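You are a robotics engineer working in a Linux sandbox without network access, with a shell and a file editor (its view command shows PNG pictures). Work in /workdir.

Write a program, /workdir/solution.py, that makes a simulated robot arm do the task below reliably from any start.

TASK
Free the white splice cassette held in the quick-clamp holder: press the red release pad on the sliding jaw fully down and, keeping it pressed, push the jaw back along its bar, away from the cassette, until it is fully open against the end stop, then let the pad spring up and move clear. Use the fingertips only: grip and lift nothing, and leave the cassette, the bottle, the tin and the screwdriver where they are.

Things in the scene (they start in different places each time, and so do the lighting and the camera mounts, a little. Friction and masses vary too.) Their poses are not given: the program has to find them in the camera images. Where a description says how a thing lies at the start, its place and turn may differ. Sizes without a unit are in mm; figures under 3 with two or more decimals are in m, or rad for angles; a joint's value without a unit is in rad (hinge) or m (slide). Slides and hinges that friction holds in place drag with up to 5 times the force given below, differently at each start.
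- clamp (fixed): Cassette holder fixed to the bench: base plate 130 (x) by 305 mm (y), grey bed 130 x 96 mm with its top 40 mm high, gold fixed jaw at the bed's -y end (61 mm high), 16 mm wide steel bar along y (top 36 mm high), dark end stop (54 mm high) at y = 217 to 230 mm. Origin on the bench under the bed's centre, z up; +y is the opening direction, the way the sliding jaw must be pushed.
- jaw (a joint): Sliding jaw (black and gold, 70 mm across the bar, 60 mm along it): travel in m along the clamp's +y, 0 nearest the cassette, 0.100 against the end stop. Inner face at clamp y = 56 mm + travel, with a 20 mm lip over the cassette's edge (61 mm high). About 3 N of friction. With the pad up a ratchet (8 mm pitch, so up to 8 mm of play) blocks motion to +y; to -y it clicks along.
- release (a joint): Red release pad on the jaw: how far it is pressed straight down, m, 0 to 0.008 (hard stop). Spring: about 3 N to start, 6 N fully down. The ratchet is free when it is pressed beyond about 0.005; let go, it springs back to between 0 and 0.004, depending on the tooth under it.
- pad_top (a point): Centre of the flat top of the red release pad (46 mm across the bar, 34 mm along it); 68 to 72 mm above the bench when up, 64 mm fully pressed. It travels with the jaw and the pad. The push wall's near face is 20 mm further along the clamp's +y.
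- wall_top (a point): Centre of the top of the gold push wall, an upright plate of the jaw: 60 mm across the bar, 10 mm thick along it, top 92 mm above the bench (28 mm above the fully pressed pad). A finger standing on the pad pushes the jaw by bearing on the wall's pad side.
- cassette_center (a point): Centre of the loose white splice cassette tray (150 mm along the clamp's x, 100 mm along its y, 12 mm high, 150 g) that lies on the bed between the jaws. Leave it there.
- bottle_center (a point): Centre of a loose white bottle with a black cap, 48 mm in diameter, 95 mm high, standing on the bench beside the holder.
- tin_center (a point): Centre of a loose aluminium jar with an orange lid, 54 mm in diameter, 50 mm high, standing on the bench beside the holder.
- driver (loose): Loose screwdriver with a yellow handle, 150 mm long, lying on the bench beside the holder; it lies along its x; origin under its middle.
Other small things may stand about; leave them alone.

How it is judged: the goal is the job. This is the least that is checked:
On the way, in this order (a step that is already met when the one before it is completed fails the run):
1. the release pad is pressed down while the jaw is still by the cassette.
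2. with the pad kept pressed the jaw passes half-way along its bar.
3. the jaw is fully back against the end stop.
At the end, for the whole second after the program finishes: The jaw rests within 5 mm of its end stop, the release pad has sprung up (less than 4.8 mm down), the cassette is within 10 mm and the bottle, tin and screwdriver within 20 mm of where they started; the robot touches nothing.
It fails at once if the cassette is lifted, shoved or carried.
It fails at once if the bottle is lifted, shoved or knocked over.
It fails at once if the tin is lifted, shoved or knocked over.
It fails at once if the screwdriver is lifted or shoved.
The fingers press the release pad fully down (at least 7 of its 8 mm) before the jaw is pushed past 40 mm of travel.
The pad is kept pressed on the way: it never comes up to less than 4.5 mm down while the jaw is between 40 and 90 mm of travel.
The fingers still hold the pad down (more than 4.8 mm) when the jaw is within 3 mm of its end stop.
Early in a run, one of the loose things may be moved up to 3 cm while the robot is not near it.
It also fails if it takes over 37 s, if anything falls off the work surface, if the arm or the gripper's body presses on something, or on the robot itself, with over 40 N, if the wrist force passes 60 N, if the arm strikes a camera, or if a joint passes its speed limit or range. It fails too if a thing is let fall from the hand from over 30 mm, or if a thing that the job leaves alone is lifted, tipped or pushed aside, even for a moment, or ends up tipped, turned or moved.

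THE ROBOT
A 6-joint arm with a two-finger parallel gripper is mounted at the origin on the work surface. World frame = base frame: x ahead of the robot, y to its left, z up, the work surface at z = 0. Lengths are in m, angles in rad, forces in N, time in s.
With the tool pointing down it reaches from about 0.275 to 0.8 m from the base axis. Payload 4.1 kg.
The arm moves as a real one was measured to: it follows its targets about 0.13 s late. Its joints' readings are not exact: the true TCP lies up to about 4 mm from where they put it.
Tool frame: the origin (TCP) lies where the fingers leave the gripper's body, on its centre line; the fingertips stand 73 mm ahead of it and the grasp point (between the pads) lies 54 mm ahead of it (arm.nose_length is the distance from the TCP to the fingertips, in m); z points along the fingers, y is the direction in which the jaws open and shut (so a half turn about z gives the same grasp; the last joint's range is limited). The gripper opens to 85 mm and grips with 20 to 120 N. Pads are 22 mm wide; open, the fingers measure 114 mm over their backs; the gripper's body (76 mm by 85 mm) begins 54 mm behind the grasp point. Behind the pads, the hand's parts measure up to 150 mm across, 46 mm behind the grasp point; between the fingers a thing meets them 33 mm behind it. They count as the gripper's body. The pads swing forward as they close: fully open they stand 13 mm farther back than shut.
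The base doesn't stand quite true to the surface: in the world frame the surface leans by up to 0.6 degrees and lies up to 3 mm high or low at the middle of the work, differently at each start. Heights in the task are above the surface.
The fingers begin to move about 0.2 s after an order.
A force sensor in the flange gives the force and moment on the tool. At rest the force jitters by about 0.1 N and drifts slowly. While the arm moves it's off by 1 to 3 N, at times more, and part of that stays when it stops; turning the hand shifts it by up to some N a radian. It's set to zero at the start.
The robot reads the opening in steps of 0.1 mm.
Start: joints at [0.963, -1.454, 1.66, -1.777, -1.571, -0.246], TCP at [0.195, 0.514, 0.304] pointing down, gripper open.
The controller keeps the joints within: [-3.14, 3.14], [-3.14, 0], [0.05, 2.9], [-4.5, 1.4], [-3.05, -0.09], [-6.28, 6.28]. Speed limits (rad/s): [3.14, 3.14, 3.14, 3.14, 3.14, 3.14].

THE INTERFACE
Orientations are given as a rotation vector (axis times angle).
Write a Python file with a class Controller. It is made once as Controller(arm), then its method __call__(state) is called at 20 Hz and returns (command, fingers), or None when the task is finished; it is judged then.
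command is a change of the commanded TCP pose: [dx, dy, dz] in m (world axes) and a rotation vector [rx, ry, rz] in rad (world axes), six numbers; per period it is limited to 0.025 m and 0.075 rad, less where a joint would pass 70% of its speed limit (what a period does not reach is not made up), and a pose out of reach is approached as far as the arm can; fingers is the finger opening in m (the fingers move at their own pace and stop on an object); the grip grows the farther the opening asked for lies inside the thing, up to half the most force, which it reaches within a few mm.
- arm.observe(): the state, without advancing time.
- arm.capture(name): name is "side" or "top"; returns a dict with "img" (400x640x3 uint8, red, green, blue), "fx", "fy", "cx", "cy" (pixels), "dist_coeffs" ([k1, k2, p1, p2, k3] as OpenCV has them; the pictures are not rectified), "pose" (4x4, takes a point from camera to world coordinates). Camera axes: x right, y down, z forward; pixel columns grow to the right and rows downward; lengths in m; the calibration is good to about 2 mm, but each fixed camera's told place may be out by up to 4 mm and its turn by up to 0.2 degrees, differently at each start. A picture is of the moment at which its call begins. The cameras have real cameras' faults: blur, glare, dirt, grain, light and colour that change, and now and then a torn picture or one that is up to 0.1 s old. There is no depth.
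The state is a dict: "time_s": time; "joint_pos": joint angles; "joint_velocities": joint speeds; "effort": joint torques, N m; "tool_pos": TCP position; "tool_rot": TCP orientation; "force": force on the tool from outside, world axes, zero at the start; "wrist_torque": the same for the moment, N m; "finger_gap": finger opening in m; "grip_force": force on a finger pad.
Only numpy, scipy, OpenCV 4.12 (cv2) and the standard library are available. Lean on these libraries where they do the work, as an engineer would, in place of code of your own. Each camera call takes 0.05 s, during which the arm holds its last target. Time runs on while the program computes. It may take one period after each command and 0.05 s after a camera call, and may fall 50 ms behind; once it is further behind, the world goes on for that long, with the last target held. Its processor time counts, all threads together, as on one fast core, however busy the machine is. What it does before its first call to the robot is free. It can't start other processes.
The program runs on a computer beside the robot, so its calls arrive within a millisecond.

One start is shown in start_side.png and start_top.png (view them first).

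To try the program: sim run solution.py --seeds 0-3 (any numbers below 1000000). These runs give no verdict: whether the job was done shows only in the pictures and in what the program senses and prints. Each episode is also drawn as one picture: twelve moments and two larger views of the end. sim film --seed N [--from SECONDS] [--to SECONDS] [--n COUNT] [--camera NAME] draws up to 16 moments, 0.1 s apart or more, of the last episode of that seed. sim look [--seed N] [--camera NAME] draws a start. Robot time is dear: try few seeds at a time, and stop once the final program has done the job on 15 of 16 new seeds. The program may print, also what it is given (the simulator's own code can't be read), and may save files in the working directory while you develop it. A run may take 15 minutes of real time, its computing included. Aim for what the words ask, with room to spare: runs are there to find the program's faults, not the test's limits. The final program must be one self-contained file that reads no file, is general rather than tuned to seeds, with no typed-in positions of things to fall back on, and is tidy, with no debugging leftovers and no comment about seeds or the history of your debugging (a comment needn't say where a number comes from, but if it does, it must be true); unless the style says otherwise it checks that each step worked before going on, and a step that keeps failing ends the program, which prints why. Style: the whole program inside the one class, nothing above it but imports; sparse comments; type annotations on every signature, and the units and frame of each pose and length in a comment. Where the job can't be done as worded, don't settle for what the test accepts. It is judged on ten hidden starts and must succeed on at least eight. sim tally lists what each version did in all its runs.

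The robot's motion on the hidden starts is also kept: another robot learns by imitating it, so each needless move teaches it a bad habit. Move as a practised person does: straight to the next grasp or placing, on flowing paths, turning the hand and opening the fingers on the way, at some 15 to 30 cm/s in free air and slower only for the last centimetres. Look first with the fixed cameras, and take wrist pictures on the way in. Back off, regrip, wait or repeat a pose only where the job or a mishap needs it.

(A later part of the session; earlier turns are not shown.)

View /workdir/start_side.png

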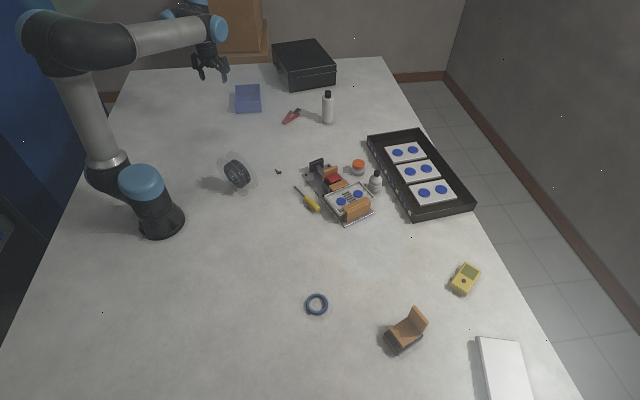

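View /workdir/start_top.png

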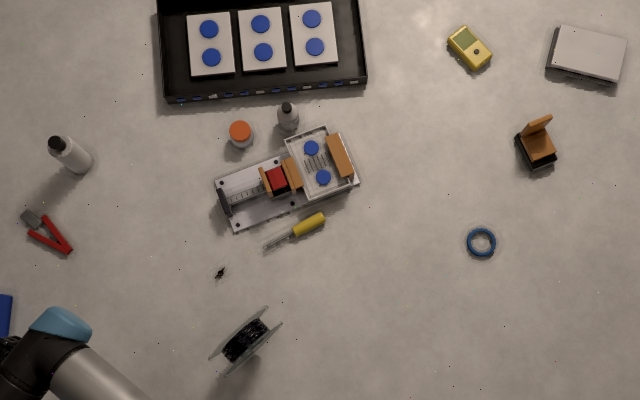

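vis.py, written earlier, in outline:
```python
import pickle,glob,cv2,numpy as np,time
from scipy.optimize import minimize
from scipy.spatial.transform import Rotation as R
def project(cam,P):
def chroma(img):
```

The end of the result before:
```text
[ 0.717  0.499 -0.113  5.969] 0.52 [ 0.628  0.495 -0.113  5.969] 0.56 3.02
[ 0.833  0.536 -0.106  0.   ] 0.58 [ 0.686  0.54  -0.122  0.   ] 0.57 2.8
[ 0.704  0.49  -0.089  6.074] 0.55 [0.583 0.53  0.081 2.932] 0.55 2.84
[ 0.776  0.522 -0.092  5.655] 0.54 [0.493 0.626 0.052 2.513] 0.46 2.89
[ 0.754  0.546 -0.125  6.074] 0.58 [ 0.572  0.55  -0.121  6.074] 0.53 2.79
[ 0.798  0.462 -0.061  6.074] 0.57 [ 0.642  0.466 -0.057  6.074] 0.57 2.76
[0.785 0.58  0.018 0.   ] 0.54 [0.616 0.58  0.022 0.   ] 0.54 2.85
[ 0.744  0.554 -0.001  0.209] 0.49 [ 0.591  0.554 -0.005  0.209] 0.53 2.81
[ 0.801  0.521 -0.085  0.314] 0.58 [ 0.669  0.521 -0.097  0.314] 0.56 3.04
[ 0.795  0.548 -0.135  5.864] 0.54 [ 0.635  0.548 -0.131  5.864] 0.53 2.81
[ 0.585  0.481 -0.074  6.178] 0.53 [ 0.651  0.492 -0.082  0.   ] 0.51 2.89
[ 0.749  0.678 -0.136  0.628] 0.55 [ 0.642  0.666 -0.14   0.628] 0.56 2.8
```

```bash
cd /workdir; cat > geo.py <<'E'
from vis import *
# name: (half x, y0, y1, z0, z1, moves, layer)
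G=dict(plate=[65,-72,233,0,8,0,0],bar=[8,48,217,20,36,0,1],cass=[75,-50,50,40,52,0,2],
 stop=[30,217,230,8,54,0,3],wall=[30,106,116,56,92,1,4],body=[35,68,116,14,56,1,3],pad=[23,69,103,60,71,1,4],lip=[35,36,68,54,61,1,4],fixed=[50,-66,-36,8,61,0,4])
FACES=[(4,5,7,6),(0,1,5,4),(2,3,7,6),(0,2,6,4),(1,3,7,5)]
NORM=np.array([(0,0,1),(0,-1,0),(0,1,0),(-1,0,0),(1,0,0)])
def polys(cam,p,G):
    Rz=R.from_rotvec([0,0,p[2]]).as_matrix(); o=np.array([p[0],p[1],p[4] if len(p)>4 else 0])
    eye=(cam['pose'][:3,3]-o)@Rz
    out=[]
    for k,(hx,y0,y1,z0,z1,mv,l) in sorted(G.items(),key=lambda kv:(kv[1][6],-abs((kv[1][1]+kv[1][2])/2e3-eye[1]))):
        c=np.array([(x,y,z) for z in(z0,z1) for y in(y0,y1) for x in(-hx,hx)])/1e3+[0,mv*p[3],0]
        uv=project(cam,c@Rz.T+o)
        for f,n in zip(FACES,NORM):
            out.append(uv[list(f)] if (eye-c[f[0]])@n>0 else None)
    return out
S=4
class Fit:
    def __init__(s,cam,p):
        s.cam=cam
        uv=np.vstack([q for q in polys(cam,p,G) if q is not None])
        s.lo=np.floor(uv.min(0)-8).astype(int); hi=np.ceil(uv.max(0)+8).astype(int)
        im=cam['img'][s.lo[1]:hi[1],s.lo[0]:hi[0]].astype(np.float32)
        s.im=cv2.resize(im,None,fx=S,fy=S,interpolation=cv2.INTER_CUBIC)
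        f=np.log(np.maximum(s.im,0)+0.25*im.mean()); m=f.mean(-1,keepdims=True)
        f=(f-m)*3+m
        s.f=np.ascontiguousarray((f-f.mean((0,1))).reshape(-1,3).T,float); s.tot=(s.f**2).sum()
    def lab(s,p,G):
        L=np.zeros(s.im.shape[:2],np.uint8)
        for i,q in enumerate(polys(s.cam,p,G)):
            if q is not None: cv2.fillConvexPoly(L,np.round(((q-s.lo+.5)*S-.5)*16).astype(np.int32),i+1,8,4)
        return L
    def cost(s,p,G):
        L=s.lab(p,G).ravel().astype(np.intp); n=np.maximum(np.bincount(L),1)
        return 1-sum((np.bincount(L,c)**2/n).sum() for c in s.f)/s.tot
    def fit(s,p,G):
        sc=np.array([.004,.004,.04,.004])
        r=minimize(lambda u:s.cost(p+u*sc,G),np.zeros(4),method='Nelder-Mead',options=dict(initial_simplex=np.vstack([np.zeros(4),np.eye(4)]),xatol=.05,fatol=1e-3))
        return p+r.x*sc,r.fun,r.nfev
if __name__=='__main__':
    C=np.load('coarse.npy'); P=[]
    acc={z:0 for z in (8,54,61,71,92)}
    for d,c in zip(D,C):
        p=np.r_[c,0.003]; row=[]
        for n in('top','side'):
            t=time.time();q,f,k=Fit(d[n][0],p).fit(p,G); row.append(q)
            print(n,np.round(q*[1e3,1e3,57.3,1e3],1),round(f,3),k,round(time.time()-t,2),end=' | ')
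        print(); P.append(row)
    np.save('P.npy',P)
E
python3 geo.py
```

```text
top [ 496.7 -110.3  341.5   -2. ] 0.576 77 0.71 | side [ 494.1 -112.2  340.6   -1.4] 0.408 75 0.24 | 
top [ 538.4 -110.9    2.2    2.7] 0.332 58 0.3 | side [ 542.8 -123.2    2.3    1.8] 0.395 77 0.23 | 
top [490.2 -99.1 350.6  11.7] 0.545 66 0.41 | side [ 492.2 -100.5  349.7    9.5] 0.411 75 0.21 | 
top [520.2 -98.2 326.    5.8] 0.495 70 0.61 | side [520.2 -97.6 325.7   6.2] 0.564 68 0.28 | 
top [ 546.5 -127.9  345.7    7.5] 0.435 83 0.55 | side [ 546.2 -127.6  345.    10.2] 0.379 79 0.24 | 
top [460.5 -61.7 346.4  -0.5] 0.425 91 0.6 | side [462.3 -55.5 345.6  -0.8] 0.297 72 0.23 | 
top [ 5.798e+02  1.770e+01  3.100e+00 -2.000e-01] 0.467 79 0.4 | side [5.81e+02 2.10e+01 1.30e+00 1.00e-01] 0.374 66 0.17 | 
top [561.1  -3.5  15.6   2.5] 0.526 97 0.58 | side [ 5.583e+02 -1.600e+00  1.510e+01  3.000e-01] 0.467 84 0.35 | 
top [522.3 -85.   18.2  -1.4] 0.482 65 0.56 | side [518.1 -92.   17.4  -2.3] 0.474 81 0.32 | 
top [ 546.3 -140.   336.3    9.1] 0.449 64 0.51 | side [ 546.8 -134.4  336.     9.1] 0.396 65 0.2 | 
top [489.6 -79.2 360.4   1. ] 0.461 101 0.66 | side [495.4 -79.5 360.2   0. ] 0.385 95 0.33 | 
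top [ 679.1 -144.2   35.5   11. ] 0.538 68 0.59 | side [ 669.6 -144.6   35.6    9.2] 0.585 83 0.31 |
```

```bash
cd /workdir; cat > geo2.py <<'E'
from geo import *
import copy,json
P=np.load('P.npy')
F=[[Fit(d[n][0],P[i,j]) for j,n in enumerate(('top','side'))] for i,d in enumerate(D)]
G=copy.deepcopy(G)
free=[('plate',0),('plate',1),('plate',2),('plate',4),('stop',0),('stop',1),('stop',2),('wall',0),('wall',1),('wall',2),('wall',3),('body',0),('body',1),('body',2),('body',3),('body',4),('pad',0),('pad',1),('pad',2),('pad',3),('lip',0),('lip',1),('lip',2),('lip',3),('fixed',0),('fixed',1),('fixed',2),('fixed',3),('bar',3)]
def tot(G): return sum(F[i][j].cost(P[i,j],G) for i in range(12) for j in range(2))
for it in range(3):
    for k,a in free:
        b=tot(G)
        for st in (1,-1):
            while True:
                G[k][a]+=st; c=tot(G)
                if c<b: b=c
                else: G[k][a]-=st;break
    for i in range(12):
        for j in range(2): P[i,j]=F[i][j].fit(P[i,j],G)[0]
    print(tot(G),G)
np.set_printoptions(suppress=True)
print(np.round(np.hstack([P[:,0],P[:,0]-P[:,1]])*([1e3,1e3,57.3,1e3]*2),1))
rows=[]
for i in (1,2,6,7):
    r=[]
    for j in range(2):
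        f=F[i][j];L=f.lab(P[i,j],G);im=np.clip(f.im,0,255).astype(np.uint8)[...,::-1]
        k=min(900/im.shape[1],480/im.shape[0])
        im=cv2.resize(im,None,fx=k,fy=k);L=cv2.resize(L,im.shape[1::-1],interpolation=cv2.INTER_NEAREST)
        im[1:,1:][(L[1:,1:]!=L[:-1,1:])|(L[1:,1:]!=L[1:,:-1])]=(0,255,0)
        o=np.zeros((480,900,3),np.uint8);o[:im.shape[0],:im.shape[1]]=im;r.append(o)
    rows.append(np.hstack(r))
cv2.imwrite('ov.png',np.vstack(rows))
E
python3 geo2.py
```

View /workdir/ov.png

```text
10.210025420506359 {'plate': [68, -79, 230, 0, 25, 0, 0], 'bar': [8, 48, 217, -15, 36, 0, 1], 'cass': [75, -50, 50, 40, 52, 0, 2], 'stop': [29, 215, 229, 8, 54, 0, 3], 'wall': [29, 107, 118, 40, 92, 1, 4], 'body': [29, 44, 116, 12, 50, 1, 3], 'pad': [23, 69, 103, 53, 71, 1, 4], 'lip': [35, 37, 67, 50, 61, 1, 4], 'fixed': [52, -66, -33, 8, 61, 0, 4]}
10.018023081084007 {'plate': [66, -78, 227, 0, 26, 0, 0], 'bar': [8, 48, 217, -34, 36, 0, 1], 'cass': [75, -50, 50, 40, 52, 0, 2], 'stop': [29, 215, 229, 8, 54, 0, 3], 'wall': [28, 107, 118, 47, 92, 1, 4], 'body': [30, 44, 112, -58, 45, 1, 3], 'pad': [23, 69, 104, 53, 71, 1, 4], 'lip': [35, 36, 67, 27, 61, 1, 4], 'fixed': [52, -66, -33, 8, 61, 0, 4]}
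10.004085498481386 {'plate': [66, -78, 227, 0, 26, 0, 0], 'bar': [8, 48, 217, -34, 36, 0, 1], 'cass': [75, -50, 50, 40, 52, 0, 2], 'stop': [29, 215, 228, 8, 54, 0, 3], 'wall': [28, 107, 118, 47, 92, 1, 4], 'body': [30, 46, 109, -65, 44, 1, 3], 'pad': [23, 69, 104, 53, 71, 1, 4], 'lip': [35, 36, 67, 28, 61, 1, 4], 'fixed': [52, -66, -33, 8, 61, 0, 4]}
[[ 496.2 -111.2  340.6   -0.     2.5    0.9   -0.2    1.1]
 [ 538.8 -109.5    2.1    1.4   -2.9   13.2    0.3    0.1]
 [ 491.9  -99.1  349.7   12.4   -0.5    1.     0.1    2.8]
 [ 519.6  -97.7  325.4    6.1   -1.1   -1.7   -0.3    2.2]
 [ 545.4 -129.2  345.1    9.6   -1.3   -0.7   -0.2   -0.6]
 [ 460.   -60.9  346.3   -1.1   -3.5   -5.3    0.5    0.3]
 [ 583.7   18.     1.6    0.1    3.5   -3.8    0.7    0.6]
 [ 561.6   -2.5   15.1    2.     0.8   -0.5   -0.4    0.1]
 [ 520.8  -86.4   17.2   -0.9    3.1    5.5   -0.1    1.5]
 [ 546.9 -140.6  335.9    9.6    0.    -5.6   -0.3   -0.2]
 [ 489.7  -77.8  360.4    0.2   -5.     0.9    0.3    0.4]
 [ 680.3 -142.3   35.3    9.5   11.4    2.     0.2    0.5]]
```

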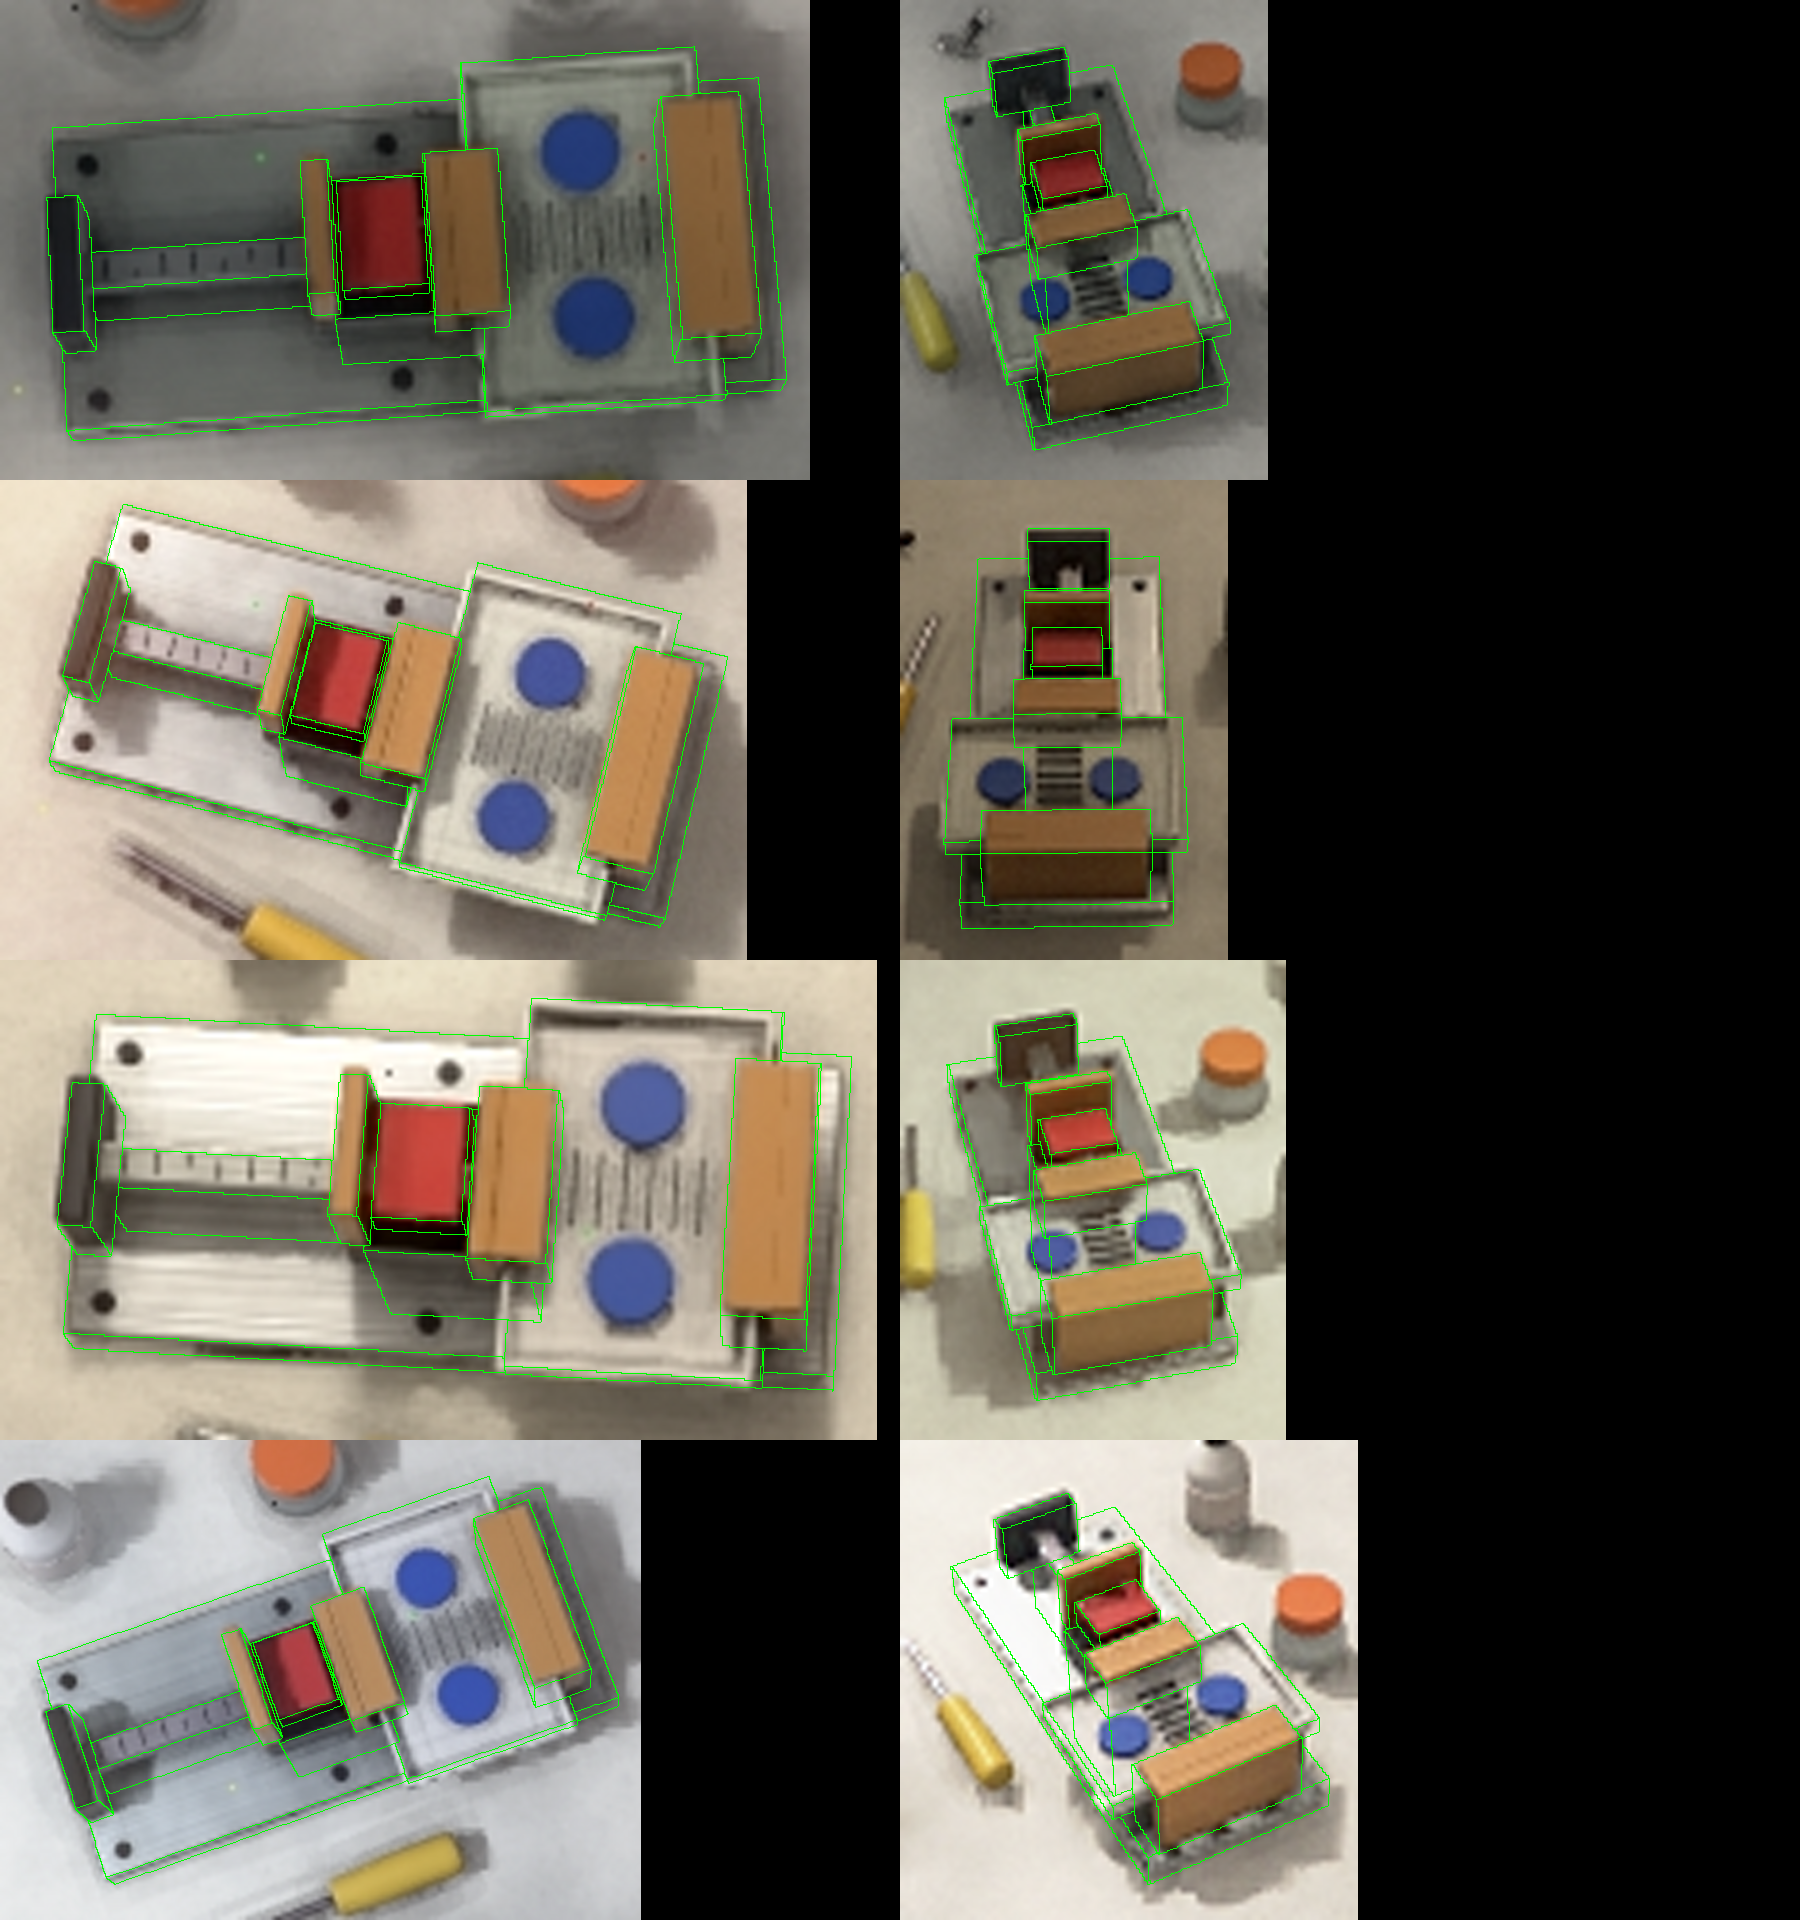

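```bash
cd /workdir; cat > solution.py <<'E'
from collections.abc import Generator
from typing import Any

import cv2
import numpy as np
from scipy.interpolate import BPoly
from scipy.ndimage import map_coordinates, maximum_filter
from scipy.optimize import minimize
from scipy.spatial.transform import Rotation


class Controller:
    """Opens the quick-clamp with shut fingertips: press the pad, push the jaw to its stop, lift off.

    Units are m, rad, N and s unless noted. A holder pose is [x, y, yaw, travel]: the clamp's
    origin and turn in the world frame, and the jaw's travel along the clamp's +y.
    """

    class Failure(Exception):
        """A step that could not be completed."""

    DT = 0.05

    # Boxes in the clamp frame, mm: half width in x, y from, y to, z from, z to;
    # then whether it rides on the jaw, its drawing layer and its colour (see _tint).
    PARTS = {
        "plate": (65, -75, 230, 0, 8, False, 0, (0, 0)),
        "bar": (8, 48, 217, 20, 36, False, 1, (0, 0)),
        "cassette": (75, -50, 50, 40, 52, False, 2, (0, -0.05)),
        "stop": (30, 217, 230, 8, 54, False, 3, (0, 0)),
        "carriage": (32, 60, 116, 14, 52, True, 3, (0, 0)),
        "fixed jaw": (52, -66, -34, 8, 61, False, 4, (0.15, 0.17)),
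        "lip": (35, 36, 67, 53, 61, True, 4, (0.15, 0.17)),
        "pad": (23, 69, 103, 58, 71, True, 4, (0.35, 0)),
        "wall": (30, 106, 116, 52, 92, True, 4, (0.15, 0.17)),
    }
    # A box's top and four sides: corner indices and outward normal (clamp frame).
    FACES = (
        ([4, 5, 7, 6], (0, 0, 1)),
        ([0, 1, 5, 4], (0, -1, 0)),
        ([2, 3, 7, 6], (0, 1, 0)),
        ([0, 2, 6, 4], (-1, 0, 0)),
        ([1, 3, 7, 5], (1, 0, 0)),
    )

    # Clamp frame, m; y values are for a travel of zero.
    PAD_Y = 0.086
    WALL_Y = 0.106
    PAD_UP_Z = 0.072
    PAD_DOWN_Z = 0.064
    FULL_TRAVEL = 0.100
    FINGER_HALF_WIDTH = 0.011  # m, along the bar
    WALL_CLEARANCE = 0.015  # m, from finger to wall on landing
    PLACE_ERROR = 0.012  # m, allowance along the bar for cameras and arm
    HEIGHT_ERROR = 0.009  # m, allowance in z for bench and arm

    FREE_SPEED = 0.28  # m/s
    SLIDE_SPEED = 0.08  # m/s
    TOUCH_SPEED = 0.012  # m/s
    ACCEL = 0.6  # m/s^2

    PRESS_FORCE = 13.0  # N, well above the spring's 6 N
    STOP_FORCE = 10.0  # N above the jaw's drag
    JAM_FORCE = 32.0  # N along the bar
    ATTEMPTS = 3

    def __init__(self, arm: Any) -> None:
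        self.arm = arm
        self.state = arm.observe()
        # Commanded fingertip position (m) and hand orientation, world frame.
        self.goal = self._tip()
        self.turn = Rotation.from_rotvec(self.state["tool_rot"])
        self.bias = np.zeros(3)
        self.steps = self._run()

    def __call__(self, state: dict) -> tuple[np.ndarray, float] | None:
        self.state = state
        try:
            command = next(self.steps, None)
        except self.Failure as failure:
            print(f"Stopped: {failure}")
            return None
        return None if command is None else (command, 0.0)

    # The job

    def _run(self) -> Generator[np.ndarray, None, None]:
        holder = self._locate()
        for _ in range(self.ATTEMPTS):
            try:
                yield from self._approach(holder)
                yield from self._press(holder)
                yield from self._slide(holder)
                fault = None
            except self.Failure as failure:
                fault = failure
            yield from self._lift_off(holder)
            if fault is None:
                print("The jaw is open against its end stop.")
                return
            print(f"Attempt failed: {fault}")
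        raise self.Failure("the jaw could not be opened")

    def _approach(self, holder: np.ndarray) -> Generator[np.ndarray, None, None]:
        """Sweep to just above the pad, turning the hand so that both fingers will meet the wall."""
        y = self.WALL_Y + holder[3] - self.WALL_CLEARANCE - self.FINGER_HALF_WIDTH
        end = self._to_world(holder, np.array([0, y, self.PAD_UP_Z + self.HEIGHT_ERROR]))
        turns = [Rotation.from_euler("xz", [np.pi, holder[2] + s * np.pi / 2]) for s in (1, -1)]
        turn = min(turns, key=lambda r: (r * self.turn.inv()).magnitude())
        above = np.array([end[0], end[1], max(self.goal[2], end[2] + 0.06)])
        path = [self.goal, (self.goal + above) / 2, above, (above + end) / 2, end]
        yield from self._follow(path, turn, 2 * self.TOUCH_SPEED)

    def _press(self, holder: np.ndarray) -> Generator[np.ndarray, None, None]:
        """Lower the fingertips until the pad is on its hard stop."""
        firm = 0
        while firm < 3:
            load = self._force()[2]
            firm = firm + 1 if load > self.PRESS_FORCE - 2.5 else 0
            if self._tip()[2] < self.PAD_DOWN_Z - self.HEIGHT_ERROR - 0.003:
                raise self.Failure("the fingers met no pad")
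            speed = np.clip(0.001 * (self.PRESS_FORCE - load), -self.TOUCH_SPEED, self.TOUCH_SPEED)
            yield self._step(self.goal - [0, 0, speed * self.DT])
        if self._tip()[2] > self.PAD_DOWN_Z + self.HEIGHT_ERROR:
            raise self.Failure("the fingers landed on something higher than the pad")

    def _slide(self, holder: np.ndarray) -> Generator[np.ndarray, None, None]:
        """Push the jaw along its bar, holding the pad down, until the end stop is felt."""
        across, along, up = self._axes(holder).T
        end = self._to_world(holder, np.array([0, self.WALL_Y + self.FULL_TRAVEL - self.FINGER_HALF_WIDTH, 0]))
        pressed_z = self.goal[2]
        drags = [0.0]
        speed, firm = 0.0, 0
        while firm < 2:
            force = self._force()
            push = -force @ along
            left = (end - self._tip()) @ along
            to_creep = (end - self.goal) @ along - self.PLACE_ERROR
            if left < -1.5 * self.PLACE_ERROR:
                raise self.Failure("no end stop was felt")
            if to_creep > 0:
                if push > self.JAM_FORCE:
                    raise self.Failure("the jaw jammed on its bar")
                drags.append(push)
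                brake = np.sqrt(self.TOUCH_SPEED**2 + self.ACCEL * to_creep / 2)
                speed = min(speed + self.ACCEL * self.DT / 2, self.SLIDE_SPEED, brake)
            else:
                spare = np.median(drags[-12:]) + self.STOP_FORCE - push
                firm = firm + 1 if spare < 2 else 0
                speed = np.clip(0.0015 * spare, -self.TOUCH_SPEED, self.TOUCH_SPEED)
            sink = 0.0004 * (self.PRESS_FORCE - force[2])
            goal = self.goal + (speed * along - sink * up) * self.DT
            # Friction on the wall can pose as pad force, so the height may stray only a little.
            goal[2] = np.clip(goal[2], pressed_z - 0.003, pressed_z + 0.0015)
            yield self._step(goal)

    def _lift_off(self, holder: np.ndarray) -> Generator[np.ndarray, None, None]:
        """Rise clear of the jaw, easing off its wall on the way."""
        _, along, up = self._axes(holder).T
        path = [self.goal + rise * up - back * along for rise, back in ((0, 0), (0.004, 0.002), (0.02, 0.008), (0.09, 0.008))]
        yield from self._follow(path, self.turn, 0.01)
        for _ in range(4):
            yield self._step(self.goal)

    # Motion

    def _follow(self, controls: list[np.ndarray], turn: Rotation, end_speed: float) -> Generator[np.ndarray, None, None]:
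        """Run the fingertips along a Bezier curve (control points in m, world frame), ending at `turn`."""
        curve = BPoly(np.array(controls)[:, None], [0, 1])
        knots = np.linspace(0, 1, 200)
        arc = np.r_[0, np.cumsum(np.linalg.norm(np.diff(curve(knots), axis=0), axis=1))]
        start = self.turn
        swing = (turn * start.inv()).as_rotvec()
        done, speed = 0.0, 0.0
        while done < arc[-1]:
            left = max(arc[-1] - done - speed * self.DT, 0)
            speed = min(speed + self.ACCEL * self.DT, self.FREE_SPEED, np.sqrt(end_speed**2 + self.ACCEL * left))
            done += speed * self.DT
            share = (1 - np.cos(np.pi * min(done / (0.85 * arc[-1]), 1))) / 2
            self.bias = self.state["force"]
            yield self._step(curve(np.interp(done, arc, knots)), Rotation.from_rotvec(share * swing) * start)

    def _step(self, goal: np.ndarray, turn: Rotation | None = None) -> np.ndarray:
        """The command that takes the fingertips to `goal` (m, world frame) and the hand to `turn`."""
        turn = self.turn if turn is None else turn
        nose = [0, 0, self.arm.nose_length]
        shift = (goal - turn.apply(nose)) - (self.goal - self.turn.apply(nose))
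        command = np.r_[shift, (turn * self.turn.inv()).as_rotvec()]
        self.goal, self.turn = goal, turn
        return command

    def _tip(self) -> np.ndarray:
        """Measured position of the shut fingertips, m, world frame."""
        return self.state["tool_pos"] + Rotation.from_rotvec(self.state["tool_rot"]).apply([0, 0, self.arm.nose_length])

    def _force(self) -> np.ndarray:
        """Contact force on the fingers, N, world axes."""
        return self.state["force"] - self.bias

    # Vision

    def _locate(self) -> np.ndarray:
        """The holder pose, as the mean of what the two cameras see."""
        for _ in range(self.ATTEMPTS):
            views = [self._picture(name) for name in ("top", "side")]
            guess = self._search(views)
            top, side = (self._fit(view, guess) for view in views)
            if np.all(np.abs(top - side) < [0.02, 0.02, 0.05, 0.008]):
                return (top + side) / 2
        raise self.Failure("the cameras do not agree on where the holder is")

    def _picture(self, name: str) -> dict:
        """The median of three frames, which rids it of a torn one."""
        frames = [self.arm.capture(name) for _ in range(3)]
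        a, b, c = (frame["img"] for frame in frames)
        return {**frames[0], "img": np.clip(c, np.minimum(a, b), np.maximum(a, b))}

    def _search(self, views: list[dict]) -> np.ndarray:
        """A rough holder pose: try each red spot as the pad, at every turn, against the holder's colours."""
        tints = [self._tint(view["img"]) for view in views]
        bench = np.stack(np.meshgrid(np.arange(0, 0.9, 0.004), np.arange(-0.8, 0.8, 0.004), self.PAD_UP_Z), -1)[:, :, 0]
        tint = self._sample(tints[0], self._project(views[0], bench))
        red = cv2.GaussianBlur(tint[..., 0] - np.abs(tint[..., 1]) / 2, (0, 0), 2.5)
        peaks = red == maximum_filter(red, 9)
        spots = bench[peaks][np.argsort(-red[peaks])[:10]]

        x, y = (grid.ravel() for grid in np.meshgrid(np.arange(-60, 61, 10), np.arange(-80, 190, 6)))
        z, colour = np.zeros(x.size), np.zeros((x.size, 2))
        for half, y0, y1, _, top, _, _, shade in self.PARTS.values():
            inside = (np.abs(x) < half) & (y >= y0) & (y <= y1) & (z < top)
            z[inside], colour[inside] = top, shade
        colour -= colour.mean(0)
        points = np.c_[x, y, z] / 1000

        yaws = np.radians(np.arange(-180, 180, 5))
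        axes = Rotation.from_euler("z", yaws[:, None]).as_matrix()
        origins = (spots[:, None] - axes[:, :, 1] * self.PAD_Y) * [1, 1, 0]
        world = origins[:, :, None] + points @ axes.transpose(0, 2, 1)
        score = 0
        for view, tint in zip(views, tints):
            seen = self._sample(tint, self._project(view, world))
            seen -= seen.mean(2, keepdims=True)
            score += (seen * colour).sum((2, 3)) / np.sqrt((seen**2).sum((2, 3)) * (colour**2).sum() + 1e-9)
        spot, turn = np.unravel_index(np.argmax(score), score.shape)
        self.dbg = score
        return np.r_[origins[spot, turn, :2], yaws[turn], 0]

    def _fit(self, view: dict, guess: np.ndarray) -> np.ndarray:
        """The holder pose near `guess` at which each drawn face covers the most even colour."""
        zoom = 3
        outline = np.vstack(self._faces(view, guess))
        low = np.maximum(outline.min(0) - 8, 0).astype(int)
        high = (outline.max(0) + 9).astype(int)
        crop = view["img"][low[1]:high[1], low[0]:high[0]].astype(np.float32)
        crop = np.log(cv2.resize(crop, None, fx=zoom, fy=zoom) + crop.mean() / 4 + 1)
        crop = 3 * crop - 2 * crop.mean(2, keepdims=True)  # hue counts for more than shading
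        channels = np.ascontiguousarray((crop - crop.mean((0, 1))).reshape(-1, 3).T, float)
        total = (channels**2).sum() + 1e-9
        scale = np.array([0.005, 0.005, 0.04, 0.005])

        def unevenness(change: np.ndarray) -> float:
            labels = np.zeros(crop.shape[:2], np.uint8)
            for label, face in enumerate(self._faces(view, guess + change * scale), 1):
                corners = ((face - low + 0.5) * zoom - 0.5) * 16
                cv2.fillConvexPoly(labels, corners.round().astype(np.int32), label, shift=4)
            labels = labels.ravel().astype(np.intp)
            counts = np.maximum(np.bincount(labels), 1)
            return 1 - sum((np.bincount(labels, c) ** 2 / counts).sum() for c in channels) / total

        options = {"initial_simplex": np.vstack([np.zeros(4), np.eye(4)]), "xatol": 0.06, "fatol": 1e-3, "maxfev": 160}
        return guess + minimize(unevenness, np.zeros(4), method="Nelder-Mead", options=options).x * scale

    def _faces(self, view: dict, holder: np.ndarray) -> list[np.ndarray]:
        """The holder's faces that look at the camera, back to front, as pixel polygons."""
        eye = (view["pose"][:3, 3] - [holder[0], holder[1], 0]) @ self._axes(holder)
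        parts = sorted(self.PARTS.values(), key=lambda p: (p[6], -abs((p[1] + p[2]) / 2000 - eye[1])))
        boxes = np.array([
            [(x, y + 1000 * holder[3] * rides, z) for z in (z0, z1) for y in (y0, y1) for x in (-half, half)]
            for half, y0, y1, z0, z1, rides, _, _ in parts
        ]) / 1000
        pixels = self._project(view, self._to_world(holder, boxes))
        return [
            outline[corners]
            for box, outline in zip(boxes, pixels)
            for corners, normal in self.FACES
            if (eye - box[corners[0]]) @ normal > 0
        ]

    @staticmethod
    def _tint(image: np.ndarray) -> np.ndarray:
        """Red minus green and green minus blue, as shares of brightness, after white balance."""
        rgb = cv2.GaussianBlur(image.astype(np.float32), (0, 0), 1) + 8
        rgb /= np.median(rgb[::4, ::4], axis=(0, 1))
        return -np.diff(rgb, axis=2) / (rgb.sum(2, keepdims=True) + 0.3)

    @staticmethod
    def _sample(image: np.ndarray, pixels: np.ndarray) -> np.ndarray:
        grid = pixels.reshape(len(pixels), -1, 2).astype(np.float32)
        grid = grid.reshape(-1, pixels.shape[-2], 2)
        return cv2.remap(image, grid, None, cv2.INTER_LINEAR).reshape(*pixels.shape[:-1], -1)

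    @staticmethod
    def _project(view: dict, points: np.ndarray) -> np.ndarray:
        """Pixels of points given in m, world frame."""
        local = (points - view["pose"][:3, 3]) @ view["pose"][:3, :3]
        x, y = local[..., 0] / local[..., 2], local[..., 1] / local[..., 2]
        k1, k2, p1, p2, k3 = view["dist_coeffs"]
        r2 = x * x + y * y
        radial = 1 + r2 * (k1 + r2 * (k2 + r2 * k3))
        u = x * radial + 2 * p1 * x * y + p2 * (r2 + 2 * x * x)
        v = y * radial + 2 * p2 * x * y + p1 * (r2 + 2 * y * y)
        return np.stack([u * view["fx"] + view["cx"], v * view["fy"] + view["cy"]], -1)

    @staticmethod
    def _axes(holder: np.ndarray) -> np.ndarray:
        """The clamp's axes as columns, world frame."""
        return Rotation.from_euler("z", holder[2]).as_matrix()

    def _to_world(self, holder: np.ndarray, points: np.ndarray) -> np.ndarray:
        """Points in m, from the clamp frame to the world frame."""
        return points @ self._axes(holder).T + [holder[0], holder[1], 0]
E
cat > off.py <<'E'
import pickle,glob,numpy as np,time,cv2
cv2.setNumThreads(1)
from solution import Controller
np.set_printoptions(suppress=True,linewidth=200)
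class Arm:
    nose_length=.0726
    def __init__(s,d): s.d=d;s.i=0
    def observe(s): return s.d['state']
    def capture(s,n): s.i+=1; return s.d[n][s.i%3]
for f in sorted(glob.glob('data/*.pkl')):
    c=Controller(Arm(pickle.load(open(f,'rb'))))
    t=time.process_time();v=[c._picture(n) for n in('top','side')];g=c._search(v);t1=time.process_time()
    a,b=[c._fit(x,g) for x in v];t2=time.process_time()
    k=np.array([1e3,1e3,57.3,1e3])
    s=c.dbg;j=np.unravel_index(s.argmax(),s.shape)
    s2=s.copy();s2[j[0],max(j[1]-6,0):j[1]+7]=0
    print(f[5:8],(g*k).round(),(a*k).round(1),((a-b)*k).round(1),j[0],s.max().round(2),s2.max().round(2),round(t1-t,2),round(t2-t1,2))
E
OMP_NUM_THREADS=1 python3 off.py
```

```text
000 [ 494. -115.  -15.    0.] [ 495.8 -111.1  -19.3   -0.5] [ 1.6  1.7  0.  -0.1] 1 1.19 0.98 0.65 0.69
001 [ 543. -106.    5.    0.] [ 538.1 -111.     2.     3.5] [-4.1 12.8 -0.   0.9] 0 1.22 1.07 0.3 0.87
002 [493. -85. -10.   0.] [490.9 -99.7  -9.3  13.3] [-0.8  0.7  1.1  2.8] 0 1.17 1.11 0.29 0.72
003 [523. -90. -35.   0.] [519.  -99.  -34.1   7.4] [-0.9 -2.7  0.3  2.9] 0 1.27 1.05 0.47 0.93
004 [ 546. -119.  -15.    0.] [ 543.8 -128.5  -15.5    9. ] [-2.6 -0.5 -0.4 -1.9] 0 1.29 1.09 0.32 0.71
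005 [458. -59. -15.   0.] [459.5 -61.9 -13.7   0.2] [-3.5 -6.5  0.6  1. ] 0 1.39 1.03 0.25 0.49
006 [580.  18.   0.   0.] [581.3  17.2   1.6   0.8] [ 1.4 -3.7  0.5 -0.6] 0 1.35 1.04 0.49 0.43
007 [558.  -3.  15.   0.] [561.3  -4.2  15.4   3.7] [ 1.4 -0.   0.1 -0.6] 0 1.31 1.06 0.5 0.49
008 [521. -85.  20.   0.] [520.8 -86.7  17.3  -0.1] [ 2.8  5.3 -0.   1.6] 0 1.35 1.09 0.35 0.78
009 [ 548. -130.  -25.    0.] [ 545.6 -140.3  -24.4    9.9] [-0.4 -4.9 -0.3 -1.1] 0 1.34 1.07 0.26 0.72
010 [488. -78.   0.   0.] [489.  -78.3   0.4   1.2] [-5.8 -0.   0.5  1.9] 0 1.31 1.06 0.28 0.45
011 [ 673. -134.   35.    0.] [ 678.6 -144.3   35.1   10.6] [ 8.2  1.5 -0.3 -0.8] 0 1.29 1.06 0.29 0.86
```

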